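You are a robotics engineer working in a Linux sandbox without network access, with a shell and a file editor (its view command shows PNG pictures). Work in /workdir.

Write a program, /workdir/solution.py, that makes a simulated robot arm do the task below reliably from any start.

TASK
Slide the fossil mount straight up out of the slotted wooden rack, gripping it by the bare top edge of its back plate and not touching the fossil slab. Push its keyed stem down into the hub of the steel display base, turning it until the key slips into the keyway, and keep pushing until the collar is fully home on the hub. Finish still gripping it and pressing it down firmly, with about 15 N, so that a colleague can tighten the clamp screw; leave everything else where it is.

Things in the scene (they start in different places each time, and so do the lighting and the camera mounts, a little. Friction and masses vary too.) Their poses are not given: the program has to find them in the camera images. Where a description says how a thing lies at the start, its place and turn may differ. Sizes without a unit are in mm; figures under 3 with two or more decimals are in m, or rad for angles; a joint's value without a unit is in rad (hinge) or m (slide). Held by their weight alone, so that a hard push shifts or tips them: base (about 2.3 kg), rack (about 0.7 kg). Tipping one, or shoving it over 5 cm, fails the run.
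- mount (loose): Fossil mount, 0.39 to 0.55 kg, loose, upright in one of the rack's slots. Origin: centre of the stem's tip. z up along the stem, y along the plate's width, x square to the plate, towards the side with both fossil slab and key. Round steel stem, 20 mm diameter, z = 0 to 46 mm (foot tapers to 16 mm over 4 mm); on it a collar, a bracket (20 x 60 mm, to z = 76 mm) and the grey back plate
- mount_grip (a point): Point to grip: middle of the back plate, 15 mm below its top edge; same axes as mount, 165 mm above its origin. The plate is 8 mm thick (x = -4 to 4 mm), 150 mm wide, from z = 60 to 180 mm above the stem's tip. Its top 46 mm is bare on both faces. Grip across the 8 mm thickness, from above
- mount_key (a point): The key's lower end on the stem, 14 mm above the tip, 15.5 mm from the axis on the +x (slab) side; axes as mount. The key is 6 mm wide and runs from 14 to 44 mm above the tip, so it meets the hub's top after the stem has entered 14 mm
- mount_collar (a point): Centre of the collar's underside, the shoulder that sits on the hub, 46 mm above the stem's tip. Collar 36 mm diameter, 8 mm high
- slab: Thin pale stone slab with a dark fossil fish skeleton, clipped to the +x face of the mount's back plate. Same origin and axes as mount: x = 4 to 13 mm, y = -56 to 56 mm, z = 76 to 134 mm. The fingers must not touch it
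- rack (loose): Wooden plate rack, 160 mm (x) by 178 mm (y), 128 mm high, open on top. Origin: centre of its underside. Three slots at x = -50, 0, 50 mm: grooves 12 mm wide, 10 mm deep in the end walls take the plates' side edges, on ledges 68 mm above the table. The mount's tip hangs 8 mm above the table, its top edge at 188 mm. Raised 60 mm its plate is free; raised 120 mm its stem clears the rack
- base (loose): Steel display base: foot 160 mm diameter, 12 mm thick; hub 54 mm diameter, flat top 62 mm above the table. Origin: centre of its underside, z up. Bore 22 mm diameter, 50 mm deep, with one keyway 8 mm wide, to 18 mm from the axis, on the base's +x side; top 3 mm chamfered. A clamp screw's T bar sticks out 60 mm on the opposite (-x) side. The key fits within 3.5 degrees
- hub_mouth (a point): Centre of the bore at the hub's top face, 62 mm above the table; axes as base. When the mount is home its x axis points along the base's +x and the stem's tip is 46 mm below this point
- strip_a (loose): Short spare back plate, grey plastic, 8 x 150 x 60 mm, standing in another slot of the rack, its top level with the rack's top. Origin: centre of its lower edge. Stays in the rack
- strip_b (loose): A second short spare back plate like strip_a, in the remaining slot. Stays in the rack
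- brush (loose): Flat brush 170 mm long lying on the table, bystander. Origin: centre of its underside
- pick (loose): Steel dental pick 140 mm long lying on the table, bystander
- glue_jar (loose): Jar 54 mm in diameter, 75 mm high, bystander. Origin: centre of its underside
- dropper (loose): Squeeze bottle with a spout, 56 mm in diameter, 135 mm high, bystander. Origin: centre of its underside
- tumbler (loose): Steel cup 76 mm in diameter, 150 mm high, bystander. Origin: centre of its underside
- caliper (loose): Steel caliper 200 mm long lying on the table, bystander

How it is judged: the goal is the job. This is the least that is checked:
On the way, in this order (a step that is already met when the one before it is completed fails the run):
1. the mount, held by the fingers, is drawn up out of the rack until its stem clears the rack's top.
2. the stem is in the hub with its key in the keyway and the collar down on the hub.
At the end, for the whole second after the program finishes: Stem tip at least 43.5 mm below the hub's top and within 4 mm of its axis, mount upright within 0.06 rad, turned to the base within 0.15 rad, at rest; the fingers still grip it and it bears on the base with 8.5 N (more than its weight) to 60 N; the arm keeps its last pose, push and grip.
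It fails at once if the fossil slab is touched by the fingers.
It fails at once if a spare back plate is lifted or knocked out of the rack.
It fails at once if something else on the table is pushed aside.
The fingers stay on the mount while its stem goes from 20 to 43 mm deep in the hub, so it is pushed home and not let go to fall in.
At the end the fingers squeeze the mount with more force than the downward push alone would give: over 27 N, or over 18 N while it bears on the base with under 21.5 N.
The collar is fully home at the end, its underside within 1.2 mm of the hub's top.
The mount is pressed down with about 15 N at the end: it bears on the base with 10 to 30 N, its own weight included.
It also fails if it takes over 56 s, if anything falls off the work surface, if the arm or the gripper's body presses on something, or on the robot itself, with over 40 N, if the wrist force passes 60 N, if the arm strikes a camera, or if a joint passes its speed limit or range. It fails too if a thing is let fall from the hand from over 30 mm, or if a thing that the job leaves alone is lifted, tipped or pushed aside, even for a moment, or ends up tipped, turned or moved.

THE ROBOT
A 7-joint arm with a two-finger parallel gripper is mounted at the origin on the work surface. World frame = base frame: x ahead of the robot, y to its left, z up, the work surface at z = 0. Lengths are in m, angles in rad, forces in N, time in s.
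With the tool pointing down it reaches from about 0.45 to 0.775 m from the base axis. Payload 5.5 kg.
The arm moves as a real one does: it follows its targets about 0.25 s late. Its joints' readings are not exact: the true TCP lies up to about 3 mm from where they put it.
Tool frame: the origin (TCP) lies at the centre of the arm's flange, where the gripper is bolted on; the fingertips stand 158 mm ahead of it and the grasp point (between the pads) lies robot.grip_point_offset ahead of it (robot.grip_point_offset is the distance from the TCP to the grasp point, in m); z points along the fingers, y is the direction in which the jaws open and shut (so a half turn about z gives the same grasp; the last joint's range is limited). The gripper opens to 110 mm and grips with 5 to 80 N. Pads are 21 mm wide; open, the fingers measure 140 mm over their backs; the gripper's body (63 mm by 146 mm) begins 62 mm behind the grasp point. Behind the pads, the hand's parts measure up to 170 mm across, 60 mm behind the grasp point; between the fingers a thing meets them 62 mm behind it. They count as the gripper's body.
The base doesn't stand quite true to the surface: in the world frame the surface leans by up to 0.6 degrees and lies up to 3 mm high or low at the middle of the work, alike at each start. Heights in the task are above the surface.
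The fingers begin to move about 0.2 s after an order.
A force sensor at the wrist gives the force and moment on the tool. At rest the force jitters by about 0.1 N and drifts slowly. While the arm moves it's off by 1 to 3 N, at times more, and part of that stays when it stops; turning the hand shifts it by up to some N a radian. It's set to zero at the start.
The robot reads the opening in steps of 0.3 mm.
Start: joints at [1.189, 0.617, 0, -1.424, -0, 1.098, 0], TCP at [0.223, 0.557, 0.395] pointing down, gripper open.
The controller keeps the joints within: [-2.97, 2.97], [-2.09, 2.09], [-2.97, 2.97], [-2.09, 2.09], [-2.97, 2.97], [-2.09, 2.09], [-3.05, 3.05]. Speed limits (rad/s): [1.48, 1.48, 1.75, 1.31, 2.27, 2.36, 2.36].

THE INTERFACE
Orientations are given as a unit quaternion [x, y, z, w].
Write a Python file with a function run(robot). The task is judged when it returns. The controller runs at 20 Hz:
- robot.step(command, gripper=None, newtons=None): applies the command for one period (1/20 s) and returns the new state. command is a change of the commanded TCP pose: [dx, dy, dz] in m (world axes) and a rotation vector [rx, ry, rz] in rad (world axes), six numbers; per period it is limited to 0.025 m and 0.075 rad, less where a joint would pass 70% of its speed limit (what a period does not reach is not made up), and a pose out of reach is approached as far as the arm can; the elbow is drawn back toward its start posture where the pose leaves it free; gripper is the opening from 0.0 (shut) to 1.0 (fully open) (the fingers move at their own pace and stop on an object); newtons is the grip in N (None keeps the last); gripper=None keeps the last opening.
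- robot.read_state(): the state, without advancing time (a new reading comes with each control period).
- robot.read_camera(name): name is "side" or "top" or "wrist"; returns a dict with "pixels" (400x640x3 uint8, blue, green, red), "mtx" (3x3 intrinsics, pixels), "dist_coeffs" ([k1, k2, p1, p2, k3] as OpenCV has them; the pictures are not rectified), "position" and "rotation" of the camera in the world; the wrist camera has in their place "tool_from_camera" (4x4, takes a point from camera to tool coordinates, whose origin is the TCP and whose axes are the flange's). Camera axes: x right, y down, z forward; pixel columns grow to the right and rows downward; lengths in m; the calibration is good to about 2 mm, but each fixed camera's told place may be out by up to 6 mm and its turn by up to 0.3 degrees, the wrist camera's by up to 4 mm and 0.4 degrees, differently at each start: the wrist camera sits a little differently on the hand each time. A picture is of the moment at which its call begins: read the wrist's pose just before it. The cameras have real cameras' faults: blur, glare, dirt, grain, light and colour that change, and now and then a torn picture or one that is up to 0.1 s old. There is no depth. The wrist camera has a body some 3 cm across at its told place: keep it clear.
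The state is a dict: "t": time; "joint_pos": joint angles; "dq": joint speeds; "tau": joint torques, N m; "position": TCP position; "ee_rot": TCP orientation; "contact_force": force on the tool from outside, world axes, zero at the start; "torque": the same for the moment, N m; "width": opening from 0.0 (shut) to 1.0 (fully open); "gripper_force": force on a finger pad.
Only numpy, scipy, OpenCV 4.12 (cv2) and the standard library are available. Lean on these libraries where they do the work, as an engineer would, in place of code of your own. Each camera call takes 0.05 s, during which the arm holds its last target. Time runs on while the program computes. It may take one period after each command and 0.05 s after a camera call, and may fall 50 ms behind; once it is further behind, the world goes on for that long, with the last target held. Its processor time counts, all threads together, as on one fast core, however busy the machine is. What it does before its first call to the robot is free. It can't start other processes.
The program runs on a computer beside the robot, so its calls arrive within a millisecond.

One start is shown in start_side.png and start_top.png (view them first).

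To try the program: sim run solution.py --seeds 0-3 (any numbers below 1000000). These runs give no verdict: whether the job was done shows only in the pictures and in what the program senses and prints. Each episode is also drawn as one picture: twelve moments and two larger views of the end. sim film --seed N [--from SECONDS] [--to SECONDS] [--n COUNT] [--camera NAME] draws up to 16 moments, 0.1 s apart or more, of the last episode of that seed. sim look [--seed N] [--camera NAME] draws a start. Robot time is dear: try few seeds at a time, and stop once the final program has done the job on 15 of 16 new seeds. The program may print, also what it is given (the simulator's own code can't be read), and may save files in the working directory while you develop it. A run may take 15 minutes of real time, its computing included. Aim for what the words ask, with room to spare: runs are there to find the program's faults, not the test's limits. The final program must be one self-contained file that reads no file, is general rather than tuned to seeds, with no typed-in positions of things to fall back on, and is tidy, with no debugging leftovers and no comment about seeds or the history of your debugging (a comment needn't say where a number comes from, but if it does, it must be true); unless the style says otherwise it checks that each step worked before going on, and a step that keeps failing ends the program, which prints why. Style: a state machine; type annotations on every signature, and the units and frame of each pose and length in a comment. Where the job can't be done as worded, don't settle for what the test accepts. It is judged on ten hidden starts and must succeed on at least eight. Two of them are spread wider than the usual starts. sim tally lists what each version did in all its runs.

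View /workdir/start_side.png

View /workdir/start_top.png

```bash
cd /workdir; ls -la; sim --help; sim run --help; sim film --help; sim look --help; nproc; python3 -c "import cv2,scipy,numpy;print(cv2.__version__,scipy.__version__,numpy.__version__)"
```

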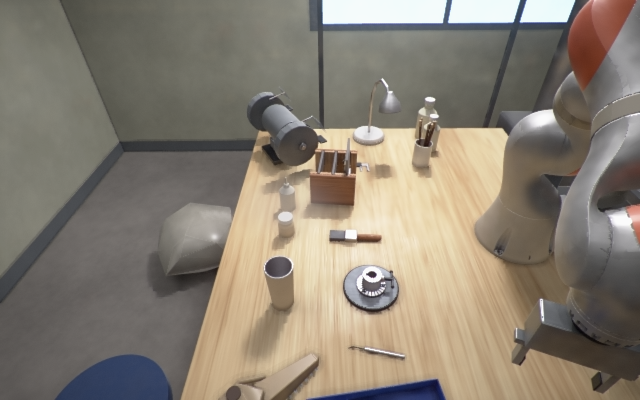

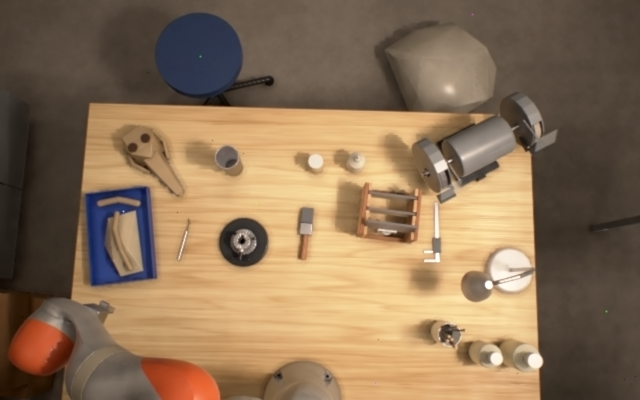

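```text
total 548
drwxr-xr-x  3 agent agent   4096 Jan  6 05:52 .
drwxr-xr-x 23 root  root    4096 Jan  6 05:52 ..
drwxr-xr-x  2 agent agent   4096 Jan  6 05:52 pics
-rw-r--r--  1 agent agent 280930 Jan  1  1970 start_side.png
-rw-r--r--  1 agent agent 264917 Jan  1  1970 start_top.png
usage: sim [-h] {run,look,film,tally} ...

positional arguments:
  {run,look,film,tally}

options:
  -h, --help            show this help message and exit
usage: sim run [-h] [--seeds SEEDS] [--film] program

positional arguments:
  program

options:
  -h, --help     show this help message and exit
  --seeds SEEDS
  --film
usage: sim film [-h] [--seed SEED] [--from START] [--to STOP] [--n N]
                [--camera CAMERA]

options:
  -h, --help       show this help message and exit
  --seed SEED
  --from START
  --to STOP
  --n N
  --camera CAMERA
usage: sim look [-h] [--seed SEED] [--camera CAMERA]

options:
  -h, --help       show this help message and exit
  --seed SEED
  --camera CAMERA
4
4.12.0 1.16.1 2.3.5
```

```bash
cd /workdir; mkdir -p d; cat > e0.py <<'E'
import numpy as np, cv2, pickle, time
def run(robot):
    s=robot.read_state(); print(s, robot.grip_point_offset)
    o={}
    for n in ("side","top","wrist"):
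        c=robot.read_camera(n); o[n]=c
        print(n,{k:v for k,v in c.items() if k!='pixels'})
    o['s']=s
    pickle.dump(o,open('d/s_%d.pkl'%int(time.time()*1000),'wb'))
E
sim run e0.py --seeds 0-7 | head -120; ls d pics; sim tally
```

```text
seed 0: ran (1.45 s)
  peaks (forces smoothed over 0.04 s; joint_speed as a share of its limit): {'wrist_N': 0.03, 'joint_speed': 0.0}
  printed:
    {'t': 0.0, 'joint_pos': array([ 1.18899645e+00,  6.17298051e-01,  6.84426329e-06, -1.42439817e+00,
           -4.71811684e-08,  1.09829075e+00,  6.74679099e-06]), 'dq': array([-0.00123802, -0.00047817, -0.00107406,  0.0001754 ,  0.00045987,
            0.00171594,  0.00032286]), 'tau': array([ 2.34286366e-01, -6.00534447e+01, -2.92514662e-01,  2.47611562e+01,
           -6.18982766e-01, -9.69842154e-03,  2.85876609e-02]), 'position': array([0.22346865, 0.55659132, 0.39501187]), 'ee_rot': array([-5.60092486e-01,  8.28429697e-01,  4.51294611e-04,  6.63998585e-04]), 'contact_force': array([0., 0., 0.]), 'torque': array([-0.00236366, -0.0015289 , -0.00355532]), 'gripper_force': 0.0, 'width': 0.998787330316742} 0.145
    side {'mtx': array([[362.4       ,   0.        , 322.30833333],
           [  0.        , 361.93333333, 199.475     ],
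           [  0.        ,   0.        ,   1.        ]]), 'dist_coeffs': array([-5.412e-02,  6.110e-02, -9.800e-04, -9.000e-05, -2.060e-02]), 'position': array([0.61562873, 0.85871634, 0.82770566]), 'rotation': array([-1.48553222e-02,  8.99219278e-01, -4.37245329e-01, -7.29123651e-04])}
    top {'mtx': array([[537.22,   0.  , 319.5 ],
           [  0.  , 537.22, 199.5 ],
           [  0.  ,   0.  ,   1.  ]]), 'dist_coeffs': array([0., 0., 0., 0., 0.]), 'position': array([ 0.3688793 , -0.02885057,  1.73679978]), 'rotation': array([-0.70247368,  0.7072549 , -0.05875582,  0.05356297])}
    wrist {'mtx': array([[341.1,   0. , 319.5],
           [  0. , 338. , 199.5],
           [  0. ,   0. ,   1. ]]), 'dist_coeffs': array([-0.18284,  0.02   ,  0.     ,  0.     ,  0.     ]), 'tool_from_camera': array([[ 9.67111158e-04,  9.65967155e-01,  2.58662947e-01,
            -6.66840509e-02],
           [-9.99999522e-01,  9.70504458e-04,  1.14570974e-04,
            -2.29515582e-03],
           [-1.40361745e-04, -2.58662934e-01,  9.65967632e-01,
             1.94234455e-02],
           [ 0.00000000e+00,  0.00000000e+00,  0.00000000e+00,
             1.00000000e+00]])}
seed 1: ran (1.45 s)
  peaks (forces smoothed over 0.04 s; joint_speed as a share of its limit): {'wrist_N': 0.03, 'joint_speed': 0.0}
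  printed:
    {'t': 0.0, 'joint_pos': array([ 1.18900078e+00,  6.17302015e-01,  8.11996209e-07, -1.42440248e+00,
            1.17471395e-06,  1.09830219e+00, -1.80283737e-06]), 'dq': array([-1.05536714e-03, -1.42899811e-05,  1.30904987e-03,  1.25598892e-03,
            6.16660249e-04,  7.67807415e-04,  6.80713034e-04]), 'tau': array([ 2.38452724e-01, -6.00224431e+01, -2.77611035e-01,  2.47980602e+01,
           -5.91366884e-01,  2.20838637e-03,  2.81022583e-02]), 'position': array([0.22346776, 0.55658885, 0.39500795]), 'ee_rot': array([-5.60095557e-01,  8.28427630e-01,  4.44776179e-04,  6.56509174e-04]), 'contact_force': array([0., 0., 0.]), 'torque': array([ 0.00350842, -0.00802711,  0.0023749 ]), 'gripper_force': 0.0, 'width': 0.998787330316742} 0.145
    side {'mtx': array([[362.4       ,   0.        , 322.30833333],
           [  0.        , 361.93333333, 199.475     ],
           [  0.        ,   0.        ,   1.        ]]), 'dist_coeffs': array([-5.412e-02,  6.110e-02, -9.800e-04, -9.000e-05, -2.060e-02]), 'position': array([0.6151628 , 0.87313362, 0.84203461]), 'rotation': array([ 0.00632562,  0.90096584, -0.43377466,  0.00775188])}
    top {'mtx': array([[537.22,   0.  , 319.5 ],
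           [  0.  , 537.22, 199.5 ],
           [  0.  ,   0.  ,   1.  ]]), 'dist_coeffs': array([0., 0., 0., 0., 0.]), 'position': array([ 0.35132558, -0.01814886,  1.75775398]), 'rotation': array([-0.69767024,  0.71167114, -0.05906243,  0.05737643])}
    wrist {'mtx': array([[341.1,   0. , 319.5],
           [  0. , 338. , 199.5],
           [  0. ,   0. ,   1. ]]), 'dist_coeffs': array([-0.18284,  0.02   ,  0.     ,  0.     ,  0.     ]), 'tool_from_camera': array([[ 9.67111158e-04,  9.65967155e-01,  2.58662947e-01,
            -6.66838279e-02],
           [-9.99999522e-01,  9.70504458e-04,  1.14570974e-04,
            -2.29751000e-03],
           [-1.40361745e-04, -2.58662934e-01,  9.65967632e-01,
             1.94219508e-02],
           [ 0.00000000e+00,  0.00000000e+00,  0.00000000e+00,
             1.00000000e+00]])}
seed 2: ran (1.45 s)
  peaks (forces smoothed over 0.04 s; joint_speed as a share of its limit): {'wrist_N': 0.03, 'joint_speed': 0.0}
  printed:
    {'t': 0.0, 'joint_pos': array([ 1.18900660e+00,  6.17302163e-01,  3.59397033e-06, -1.42439857e+00,
           -3.53130519e-06,  1.09830566e+00,  1.07983662e-06]), 'dq': array([ 0.00078971,  0.00048408,  0.00070897, -0.00073522,  0.00046246,
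            0.00013046,  0.0002946 ]), 'tau': array([ 2.33727085e-01, -6.00508991e+01, -3.23945462e-01,  2.47608181e+01,
           -6.10489532e-01, -7.59438327e-03, -4.94553163e-03]), 'position': array([0.22346409, 0.55659115, 0.39500925]), 'ee_rot': array([-5.60098599e-01,  8.28425573e-01,  4.43789882e-04,  6.57347376e-04]), 'contact_force': array([0., 0., 0.]), 'torque': array([ 0.00088358,  0.00460972, -0.00251063]), 'gripper_force': 0.0, 'width': 0.998787330316742} 0.145
    side {'mtx': array([[362.4       ,   0.        , 322.30833333],
           [  0.        , 361.93333333, 199.475     ],
           [  0.        ,   0.        ,   1.        ]]), 'dist_coeffs': array([-5.412e-02,  6.110e-02, -9.800e-04, -9.000e-05, -2.060e-02]), 'position': array([0.61138689, 0.87719854, 0.86375816]), 'rotation': array([-0.01620047,  0.90192683, -0.43151878,  0.00755476])}
    top {'mtx': array([[537.22,   0.  , 319.5 ],
           [  0.  , 537.22, 199.5 ],
           [  0.  ,   0.  ,   1.  ]]), 'dist_coeffs': array([0., 0., 0., 0., 0.]), 'position': array([ 3.62743014e-01, -1.16114698e-03,  1.76298496e+00]), 'rotation': array([ 0.71051184, -0.69886519,  0.06619236, -0.04877441])}
    wrist {'mtx': array([[341.1,   0. , 319.5],
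           [  0. , 338. , 199.5],
           [  0. ,   0. ,   1. ]]), 'dist_coeffs': array([-0.18284,  0.02   ,  0.     ,  0.     ,  0.     ]), 'tool_from_camera': array([[ 9.67111158e-04,  9.65967155e-01,  2.58662947e-01,
            -6.66834849e-02],
           [-9.99999522e-01,  9.70504458e-04,  1.14570974e-04,
            -2.29657738e-03],
           [-1.40361745e-04, -2.58662934e-01,  9.65967632e-01,
             1.94219793e-02],
           [ 0.00000000e+00,  0.00000000e+00,  0.00000000e+00,
             1.00000000e+00]])}
seed 3: ran (1.45 s)
  peaks (forces smoothed over 0.04 s; joint_speed as a share of its limit): {'wrist_N': 0.03, 'joint_speed': 0.0}
  printed:
    {'t': 0.0, 'joint_pos': array([ 1.18900241e+00,  6.17301384e-01, -7.26293965e-07, -1.42439907e+00,
            6.99635195e-06,  1.09829991e+00,  2.44378373e-06]), 'dq': array([ 0.00013771,  0.0007306 , -0.00028609, -0.0004444 , -0.0001427 ,
           -0.00094034,  0.00013171]), 'tau': array([ 2.65201846e-01, -6.00376603e+01, -3.07759839e-01,  2.47325057e+01,
           -6.11295518e-01,  1.03997559e-02,  3.45724365e-02]), 'position': array([0.22346741, 0.55659041, 0.39500955]), 'ee_rot': array([-5.60092855e-01,  8.28429454e-01,  4.48326846e-04,  6.57923036e-04]), 'contact_force': array([0., 0., 0.]), 'torque': array([-0.00233501, -0.00324608, -0.00496383]), 'gripper_force': 0.0, 'width': 0.998787330316742} 0.145
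    side {'mtx': array([[362.4       ,   0.        , 322.30833333],
           [  0.        , 361.93333333, 199.475     ],
           [  0.        ,   0.        ,   1.        ]]), 'dist_coeffs': array([-5.412e-02,  6.110e-02, -9.800e-04, -9.000e-05, -2.060e-02]), 'position': array([0.59517381, 0.88257437, 0.82820809]), 'rotation': array([-0.01152393,  0.89294884, -0.45000005,  0.00308602])}
    top {'mtx': array([[537.22,   0.  , 319.5 ],
           [  0.  , 537.22, 199.5 ],
           [  0.  ,   0.  ,   1.  ]]), 'dist_coeffs': array([0., 0., 0., 0., 0.]), 'position': array([ 0.37577052, -0.01795339,  1.76402814]), 'rotation': array([ 0.71358098, -0.69704432,  0.0502142 , -0.04909108])}
    wrist {'mtx': array([[341.1,   0. , 319.5],
           [  0. , 338. , 199.5],
           [  0. ,   0. ,   1. ]]), 'dist_coeffs': array([-0.18284,  0.02   ,  0.     ,  0.     ,  0.     ]), 'tool_from_camera': array([[ 9.67111158e-04,  9.65967155e-01,  2.58662947e-01,
            -6.66832262e-02],
           [-9.99999522e-01,  9.70504458e-04,  1.14570974e-04,
            -2.29531403e-03],
           [-1.40361745e-04, -2.58662934e-01,  9.65967632e-01,
             1.94222886e-02],
           [ 0.00000000e+00,  0.00000000e+00,  0.00000000e+00,
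             1.00000000e+00]])}
seed 4: ran (1.45 s)
  peaks (forces smoothed over 0.04 s; joint_speed as a share of its limit): {'wrist_N': 0.03, 'joint_speed': 0.0}
  printed:
    {'t': 0.0, 'joint_pos': array([ 1.18900180e+00,  6.17302197e-01,  2.37252839e-06, -1.42439560e+00,
            2.07700731e-06,  1.09829961e+00, -6.94275386e-06]), 'dq': array([-0.00035008, -0.00051554, -0.00061303,  0.00046999,  0.00033637,
           -0.00043054,  0.00012847]), 'tau': array([ 2.44852567e-01, -6.00759889e+01, -3.19088850e-01,  2.47665034e+01,
           -6.25398556e-01,  3.32186660e-02, -1.24556789e-02]), 'position': array([0.22346733, 0.55659166, 0.3950103 ]), 'ee_rot': array([-5.60098463e-01,  8.28425661e-01,  4.48078601e-04,  6.59871874e-04]), 'contact_force': array([0., 0., 0.]), 'torque': array([ 0.0092199 , -0.00662212,  0.00990111]), 'gripper_force': 0.0, 'width': 0.998787330316742} 0.145
    side {'mtx': array([[362.4       ,   0.        , 322.30833333],
           [  0.        , 361.93333333, 199.475     ],
           [  0.        ,   0.        ,   1.        ]]), 'dist_coeffs': array([-5.412e-02,  6.110e-02, -9.800e-04, -9.000e-05, -2.060e-02]), 'position': array([0.63076275, 0.84608054, 0.85677948]), 'rotation': array([ 0.01076658,  0.90282781, -0.42981177, -0.00691915])}
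    top {'mtx': array([[537.22,   0.  , 319.5 ],
           [  0.  , 537.22, 199.5 ],
           [  0.  ,   0.  ,   1.  ]]), 'dist_coeffs': array([0., 0., 0., 0., 0.]), 'position': array([ 0.35237387, -0.03123067,  1.76122573]), 'rotation': array([ 0.70877067, -0.70054403,  0.05734306, -0.05994977])}
    wrist {'mtx': array([[341.1,   0. , 319.5],
           [  0. , 338. , 199.5],
           [  0. ,   0. ,   1. ]]), 'dist_coeffs': array([-0.18284,  0.02   ,  0.     ,  0.     ,  0.     ]), 'tool_from_camera': array([[ 9.67111158e-04,  9.65967155e-01,  2.58662947e-01,
            -6.66841869e-02],
           [-9.99999522e-01,  9.70504458e-04,  1.14570974e-04,
            -2.29896116e-03],
           [-1.40361745e-04, -2.58662934e-01,  9.65967632e-01,
             1.94216823e-02],
           [ 0.00000000e+00,  0.00000000e+00,  0.00000000e+00,
             1.00000000e+00]])}
seed 5: ran (1.45 s)
  peaks (forces smoothed over 0.04 s; joint_speed as a share of its limit): {'wrist_N': 0.03, 'joint_speed': 0.0}
  printed:
    {'t': 0.0, 'joint_pos': array([ 1.18900273e+00,  6.17297610e-01,  1.24780997e-06, -1.42440566e+00,
            2.89870120e-06,  1.09829418e+00, -8.25284547e-06]), 'dq': array([-0.00060159, -0.00106809,  0.00034025,  0.00015593,  0.00040789,
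d:
s_1799214760670.pkl
s_1799214760827.pkl
s_1799214760834.pkl
s_1799214761158.pkl
s_1799214767708.pkl
s_1799214768184.pkl
s_1799214768271.pkl
s_1799214768841.pkl

pics:
version 1, e0.py: 8 runs, on seeds 0-7; peak wrist force 0 N, highest fall 0 mm, largest shift of a thing to be left alone 0 mm
The program as it stands hasn't run.
```

```bash
cd /workdir; cat > v0.py <<'E'
import pickle,glob,cv2,numpy as np
fs=sorted(glob.glob('d/s_*.pkl'))
D=[pickle.load(open(f,'rb')) for f in fs]
for n in('top','side'):
    ims=[d[n]['pixels'] for d in D]
    cv2.imwrite(f'm_{n}.png',np.vstack([np.hstack(ims[i:i+2]) for i in range(0,8,2)]))
cv2.imwrite('m_w.png',D[0]['wrist']['pixels'])
E
python3 v0.py
```

View /workdir/m_top.png

View /workdir/m_side.png

View /workdir/m_w.png

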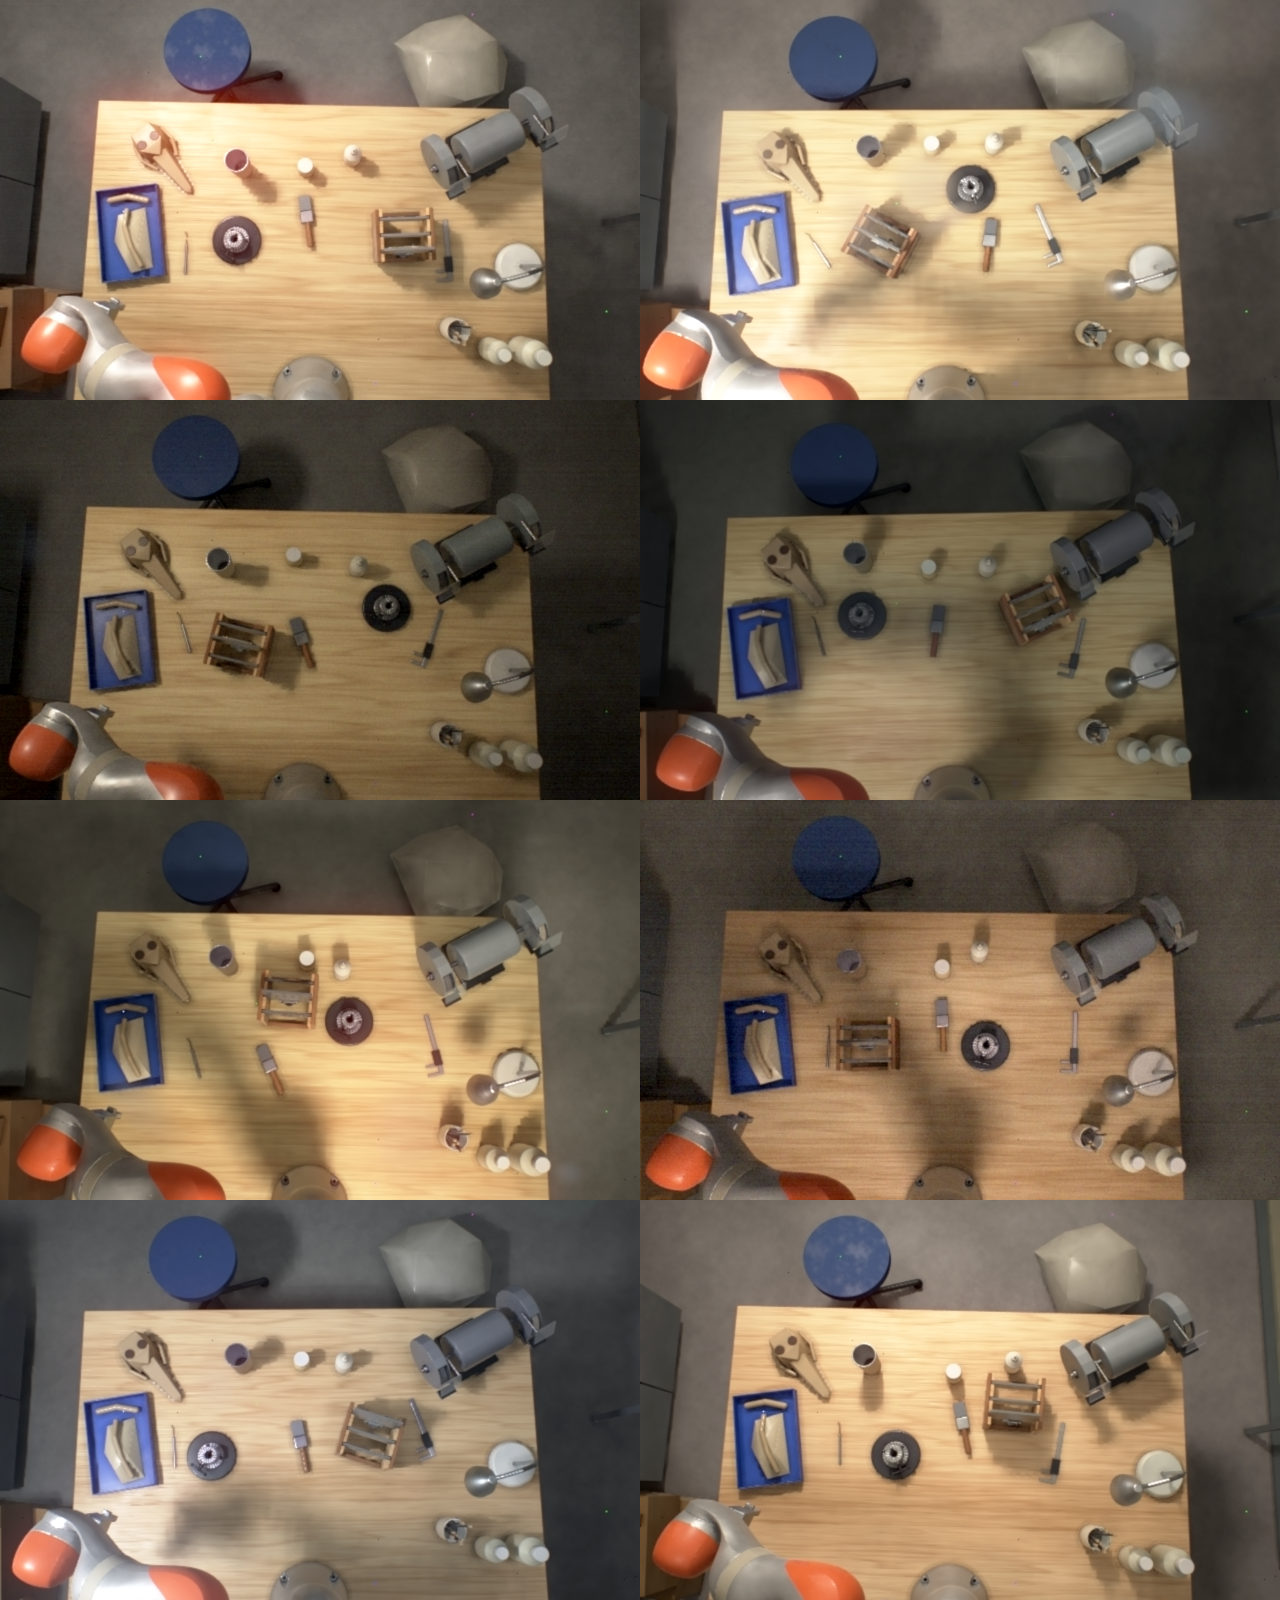

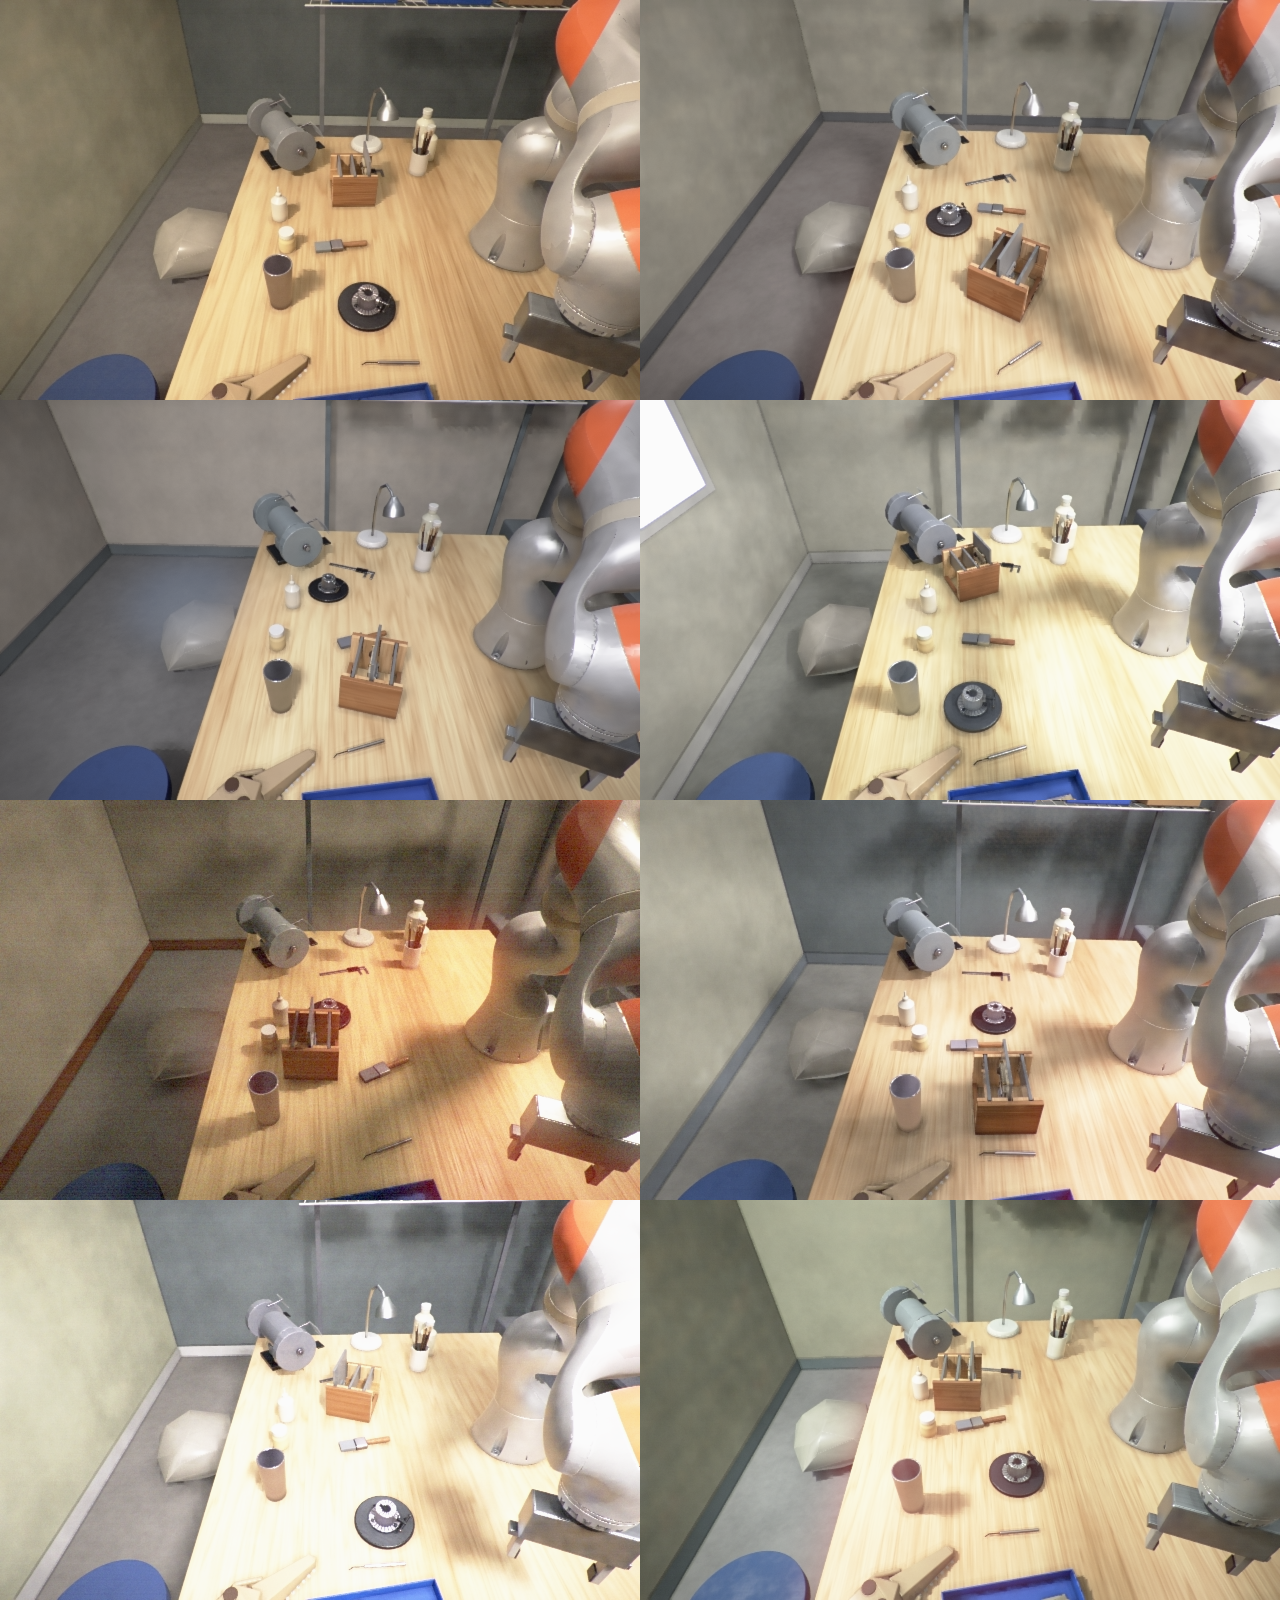

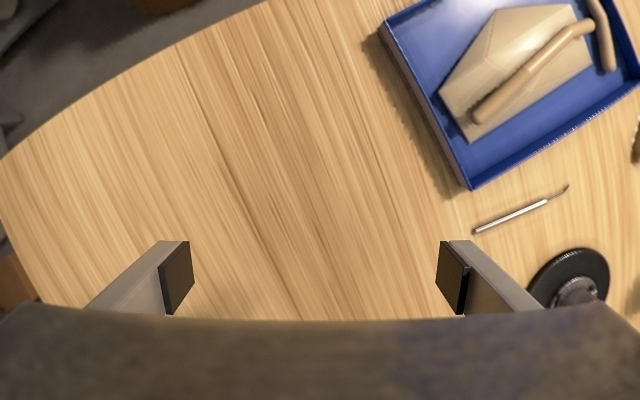

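```bash
cd /workdir; cat > v1.py <<'E'
import pickle,glob,cv2,numpy as np
from scipy.spatial.transform import Rotation as R
fs=sorted(glob.glob('d/s_*.pkl'))
D=[pickle.load(open(f,'rb')) for f in fs]
def rect(c,z,res=0.00125):
    xs=np.arange(0.85,0.35,-res); ys=np.arange(0.5,-0.5,-res)
    X,Y=np.meshgrid(xs,ys,indexing='ij')
    P=np.stack([X,Y,0*X+z],-1)-c['position']
    P=P@R.from_quat(c['rotation']).as_matrix()
    K=c['mtx']
    u=P[...,0]/P[...,2]*K[0,0]+K[0,2]; v=P[...,1]/P[...,2]*K[1,1]+K[1,2]
    return cv2.remap(c['pixels'],u.astype('f4'),v.astype('f4'),cv2.INTER_CUBIC)
ims=[rect(d['top'],0.128) for d in D]
ims=[np.clip(i*(170/np.median(i[...,1])),0,255).astype('u1') for i in ims]
cv2.imwrite(f'm.png',np.vstack([np.hstack(ims[i:i+2]) for i in range(0,8,2)]))
E
python3 v1.py
```

View /workdir/m.png

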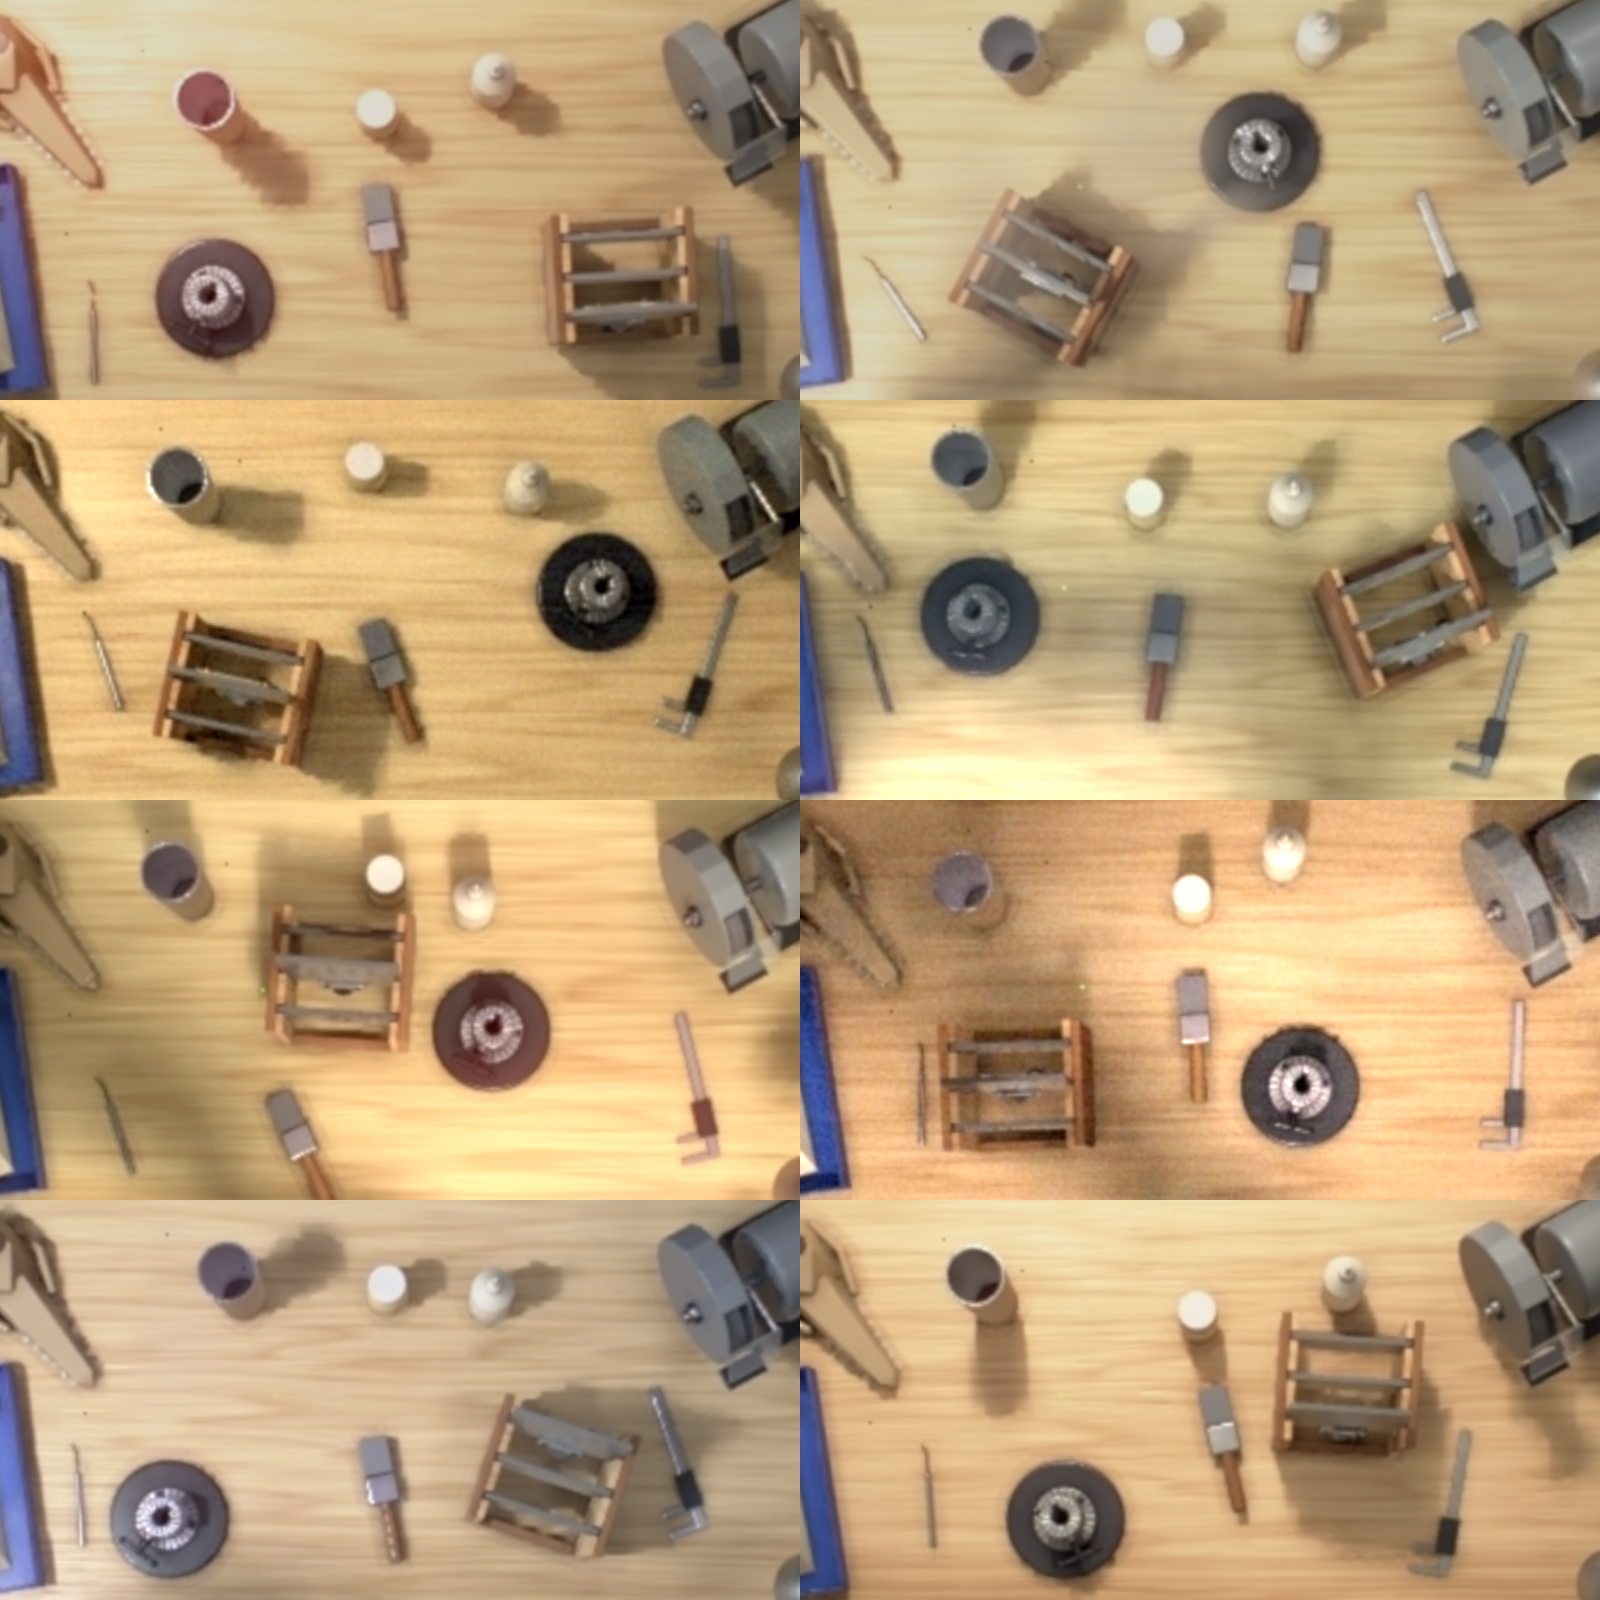

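```bash
cd /workdir; cat > lib0.py <<'E'
import numpy as np, cv2
from scipy.spatial.transform import Rotation as R
class View:
    def __init__(s,c,st=None):
        s.img=c['pixels'];s.K=c['mtx'];s.d=c['dist_coeffs']
        if 'position' in c: s.R=R.from_quat(c['rotation']).as_matrix(); s.p=np.array(c['position'])
        else:
            T=c['tool_from_camera'];Rt=R.from_quat(st['ee_rot']).as_matrix()
            s.R=Rt@T[:3,:3]; s.p=st['position']+Rt@T[:3,3]
    def project(s,P):
        Q=(P-s.p)@s.R; x=Q[...,0]/Q[...,2]; y=Q[...,1]/Q[...,2]; r2=x*x+y*y
        k1,k2,p1,p2,k3=s.d; f=1+r2*(k1+r2*(k2+r2*k3))
        return np.stack([(x*f+2*p1*x*y+p2*(r2+2*x*x))*s.K[0,0]+s.K[0,2],(y*f+p1*(r2+2*y*y)+2*p2*x*y)*s.K[1,1]+s.K[1,2]],-1)
    def sample(s,P,img=None):
        uv=s.project(P).astype('f4')
        return cv2.remap(s.img if img is None else img,uv[...,0],uv[...,1],cv2.INTER_LINEAR,borderMode=cv2.BORDER_REPLICATE)
RES=0.003
XS=np.arange(0.25,0.95,RES);YS=np.arange(-0.65,0.65,RES)
X,Y=np.meshgrid(XS,YS,indexing='ij')
REACH=(np.hypot(X,Y)>0.40)&(np.hypot(X,Y)<0.82)
def plane(v,z):
    return np.log(cv2.GaussianBlur(v.sample(np.stack([X,Y,0*X+z],-1)).astype('f4'),(0,0),0.8)+8)
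def find_base(v):
    L=plane(v,0.012)[...,2]
    gx=cv2.Sobel(L,cv2.CV_32F,0,1)/8;gy=cv2.Sobel(L,cv2.CV_32F,1,0)/8
    n=np.hypot(gx,gy)+0.03
    a=np.arange(-32,33)*RES;A,B=np.meshgrid(a,a,indexing='ij');r=np.hypot(A,B)+1e-9
    w=np.exp(-0.5*((r-0.08)/0.003)**2);w/=w.sum()
    S=cv2.filter2D(gx/n,-1,w*A/r)+cv2.filter2D(gy/n,-1,w*B/r)
    S[~REACH]=-1
    i=np.unravel_index(S.argmax(),S.shape)
    sec=S[np.hypot(X-X[i],Y-Y[i])>0.04].max()
    return np.array([X[i],Y[i]]),S[i],sec
def find_rack(v):
    L=plane(v,0.128);G=L[...,0]-L[...,2]
    G=G-cv2.GaussianBlur(G,(0,0),5)
    G=np.tanh(G/0.15)
    a=np.arange(-42,43)*RES;A,B=np.meshgrid(a,a,indexing='ij')
    out=[]
    yaws=np.radians(np.arange(-90,90,4))
    for t in yaws:
        x=A*np.cos(t)+B*np.sin(t);y=-A*np.sin(t)+B*np.cos(t)
        bars=sum(np.exp(-0.5*((x-s)/0.005)**2) for s in(-.05,0,.05))*(abs(y)<0.072)
        box=((abs(x)<0.08)&(abs(y)<0.089))*1.0
        k=bars/bars.sum()-box/box.sum()
        S=cv2.filter2D(G,-1,k.astype('f4'));S[~REACH]=-1;out.append(S)
    S=np.array(out);i=np.unravel_index(S.argmax(),S.shape)
    M=S.max(0);j=i[1:]
    return np.array([X[j],Y[j]]),yaws[i[0]],S[i],M[np.hypot(X-X[j],Y-Y[j])>0.03].max(),M[np.hypot(X-X[j],Y-Y[j])>0.13].max()
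def down(yaw): # tool x heading
    return R.from_euler('z',yaw)*R.from_euler('x',np.pi)
class Arm:
    def __init__(s,robot):
        s.r=robot;s.s=robot.read_state();s.p=s.s['position'].copy();s.R=R.from_quat(s.s['ee_rot'])
        m=s.R.as_matrix();s.yaw=np.arctan2(m[1,0],m[0,0])
    def step(s,p,Rn,**k):
        s.s=s.r.step(np.r_[p-s.p,(Rn*s.R.inv()).as_rotvec()],**k);s.p=p.copy();s.R=Rn
    def move(s,p,yaw,v=0.3,w=1.0,**k):
        p=np.array(p);p0=s.p.copy();y0=s.yaw
        n=int(max(np.linalg.norm(p-p0)/v,abs(yaw-y0)/w,0.2)*1.57*20)+1
        for i in range(1,n+1):
            u=0.5-0.5*np.cos(np.pi*i/n); s.step(p0+u*(p-p0),down(y0+u*(yaw-y0)),**k)
        s.yaw=yaw
    def wait(s,n,**k):
        for i in range(n): s.step(s.p,s.R,**k)
E
cat > v2.py <<'E'
from lib0 import *
import pickle,glob,time
for f in sorted(glob.glob('d/s_*.pkl')):
    v=View(pickle.load(open(f,'rb'))['top']);t=time.process_time()
    print(find_base(v),find_rack(v),time.process_time()-t)
E
python3 v2.py | sed 's/np.float..//g'
```

```text
(array([0.484, 0.247]), (0.8098182), (0.38486433)) (array([ 0.508, -0.281]), (0.10471975511965978), (0.6865956), (0.5468664), (0.3876984)) 1.5737188100000001
(array([ 0.682, -0.08 ]), (0.80160046), (0.29505348)) (array([0.505, 0.199]), (-0.5235987755982988), (0.5133622), (0.494662), (0.494662)) 1.3627915510000004
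(array([ 0.628, -0.263]), (0.8943577), (0.4689228)) (array([0.49 , 0.205]), (-0.24434609527920614), (0.7578032), (0.62265867), (0.46478984)) 1.3712291330000008
(array([0.595, 0.295]), (0.84247476), (0.37619913)) (array([ 0.592, -0.263]), (0.3839724354387525), (0.73717874), (0.5710329), (0.54381555)) 1.3642337150000001
(array([ 0.577, -0.119]), (0.8283191), (0.36965942)) (array([0.571, 0.55 ]), (0.10471975511965978), (0.60242313), (0.5410108), (0.3906059)) 1.502787648
(array([ 0.499, -0.131]), (0.84579325), (0.3358827)) (array([0.493, 0.235]), (0.03490658503988659), (0.7189373), (0.6002313), (0.6002313)) 1.4245719779999995
(array([0.457, 0.31 ]), (0.7975974), (0.3867221)) (array([ 0.505, -0.194]), (-0.3141592653589793), (0.5327688), (0.51285696), (0.51285696)) 1.3797630919999992
(array([0.457, 0.181]), (0.8470256), (0.35888785)) (array([0.571, 0.55 ]), (0.10471975511965978), (0.5688617), (0.5095867), (0.4616369)) 1.5469503840000005
```

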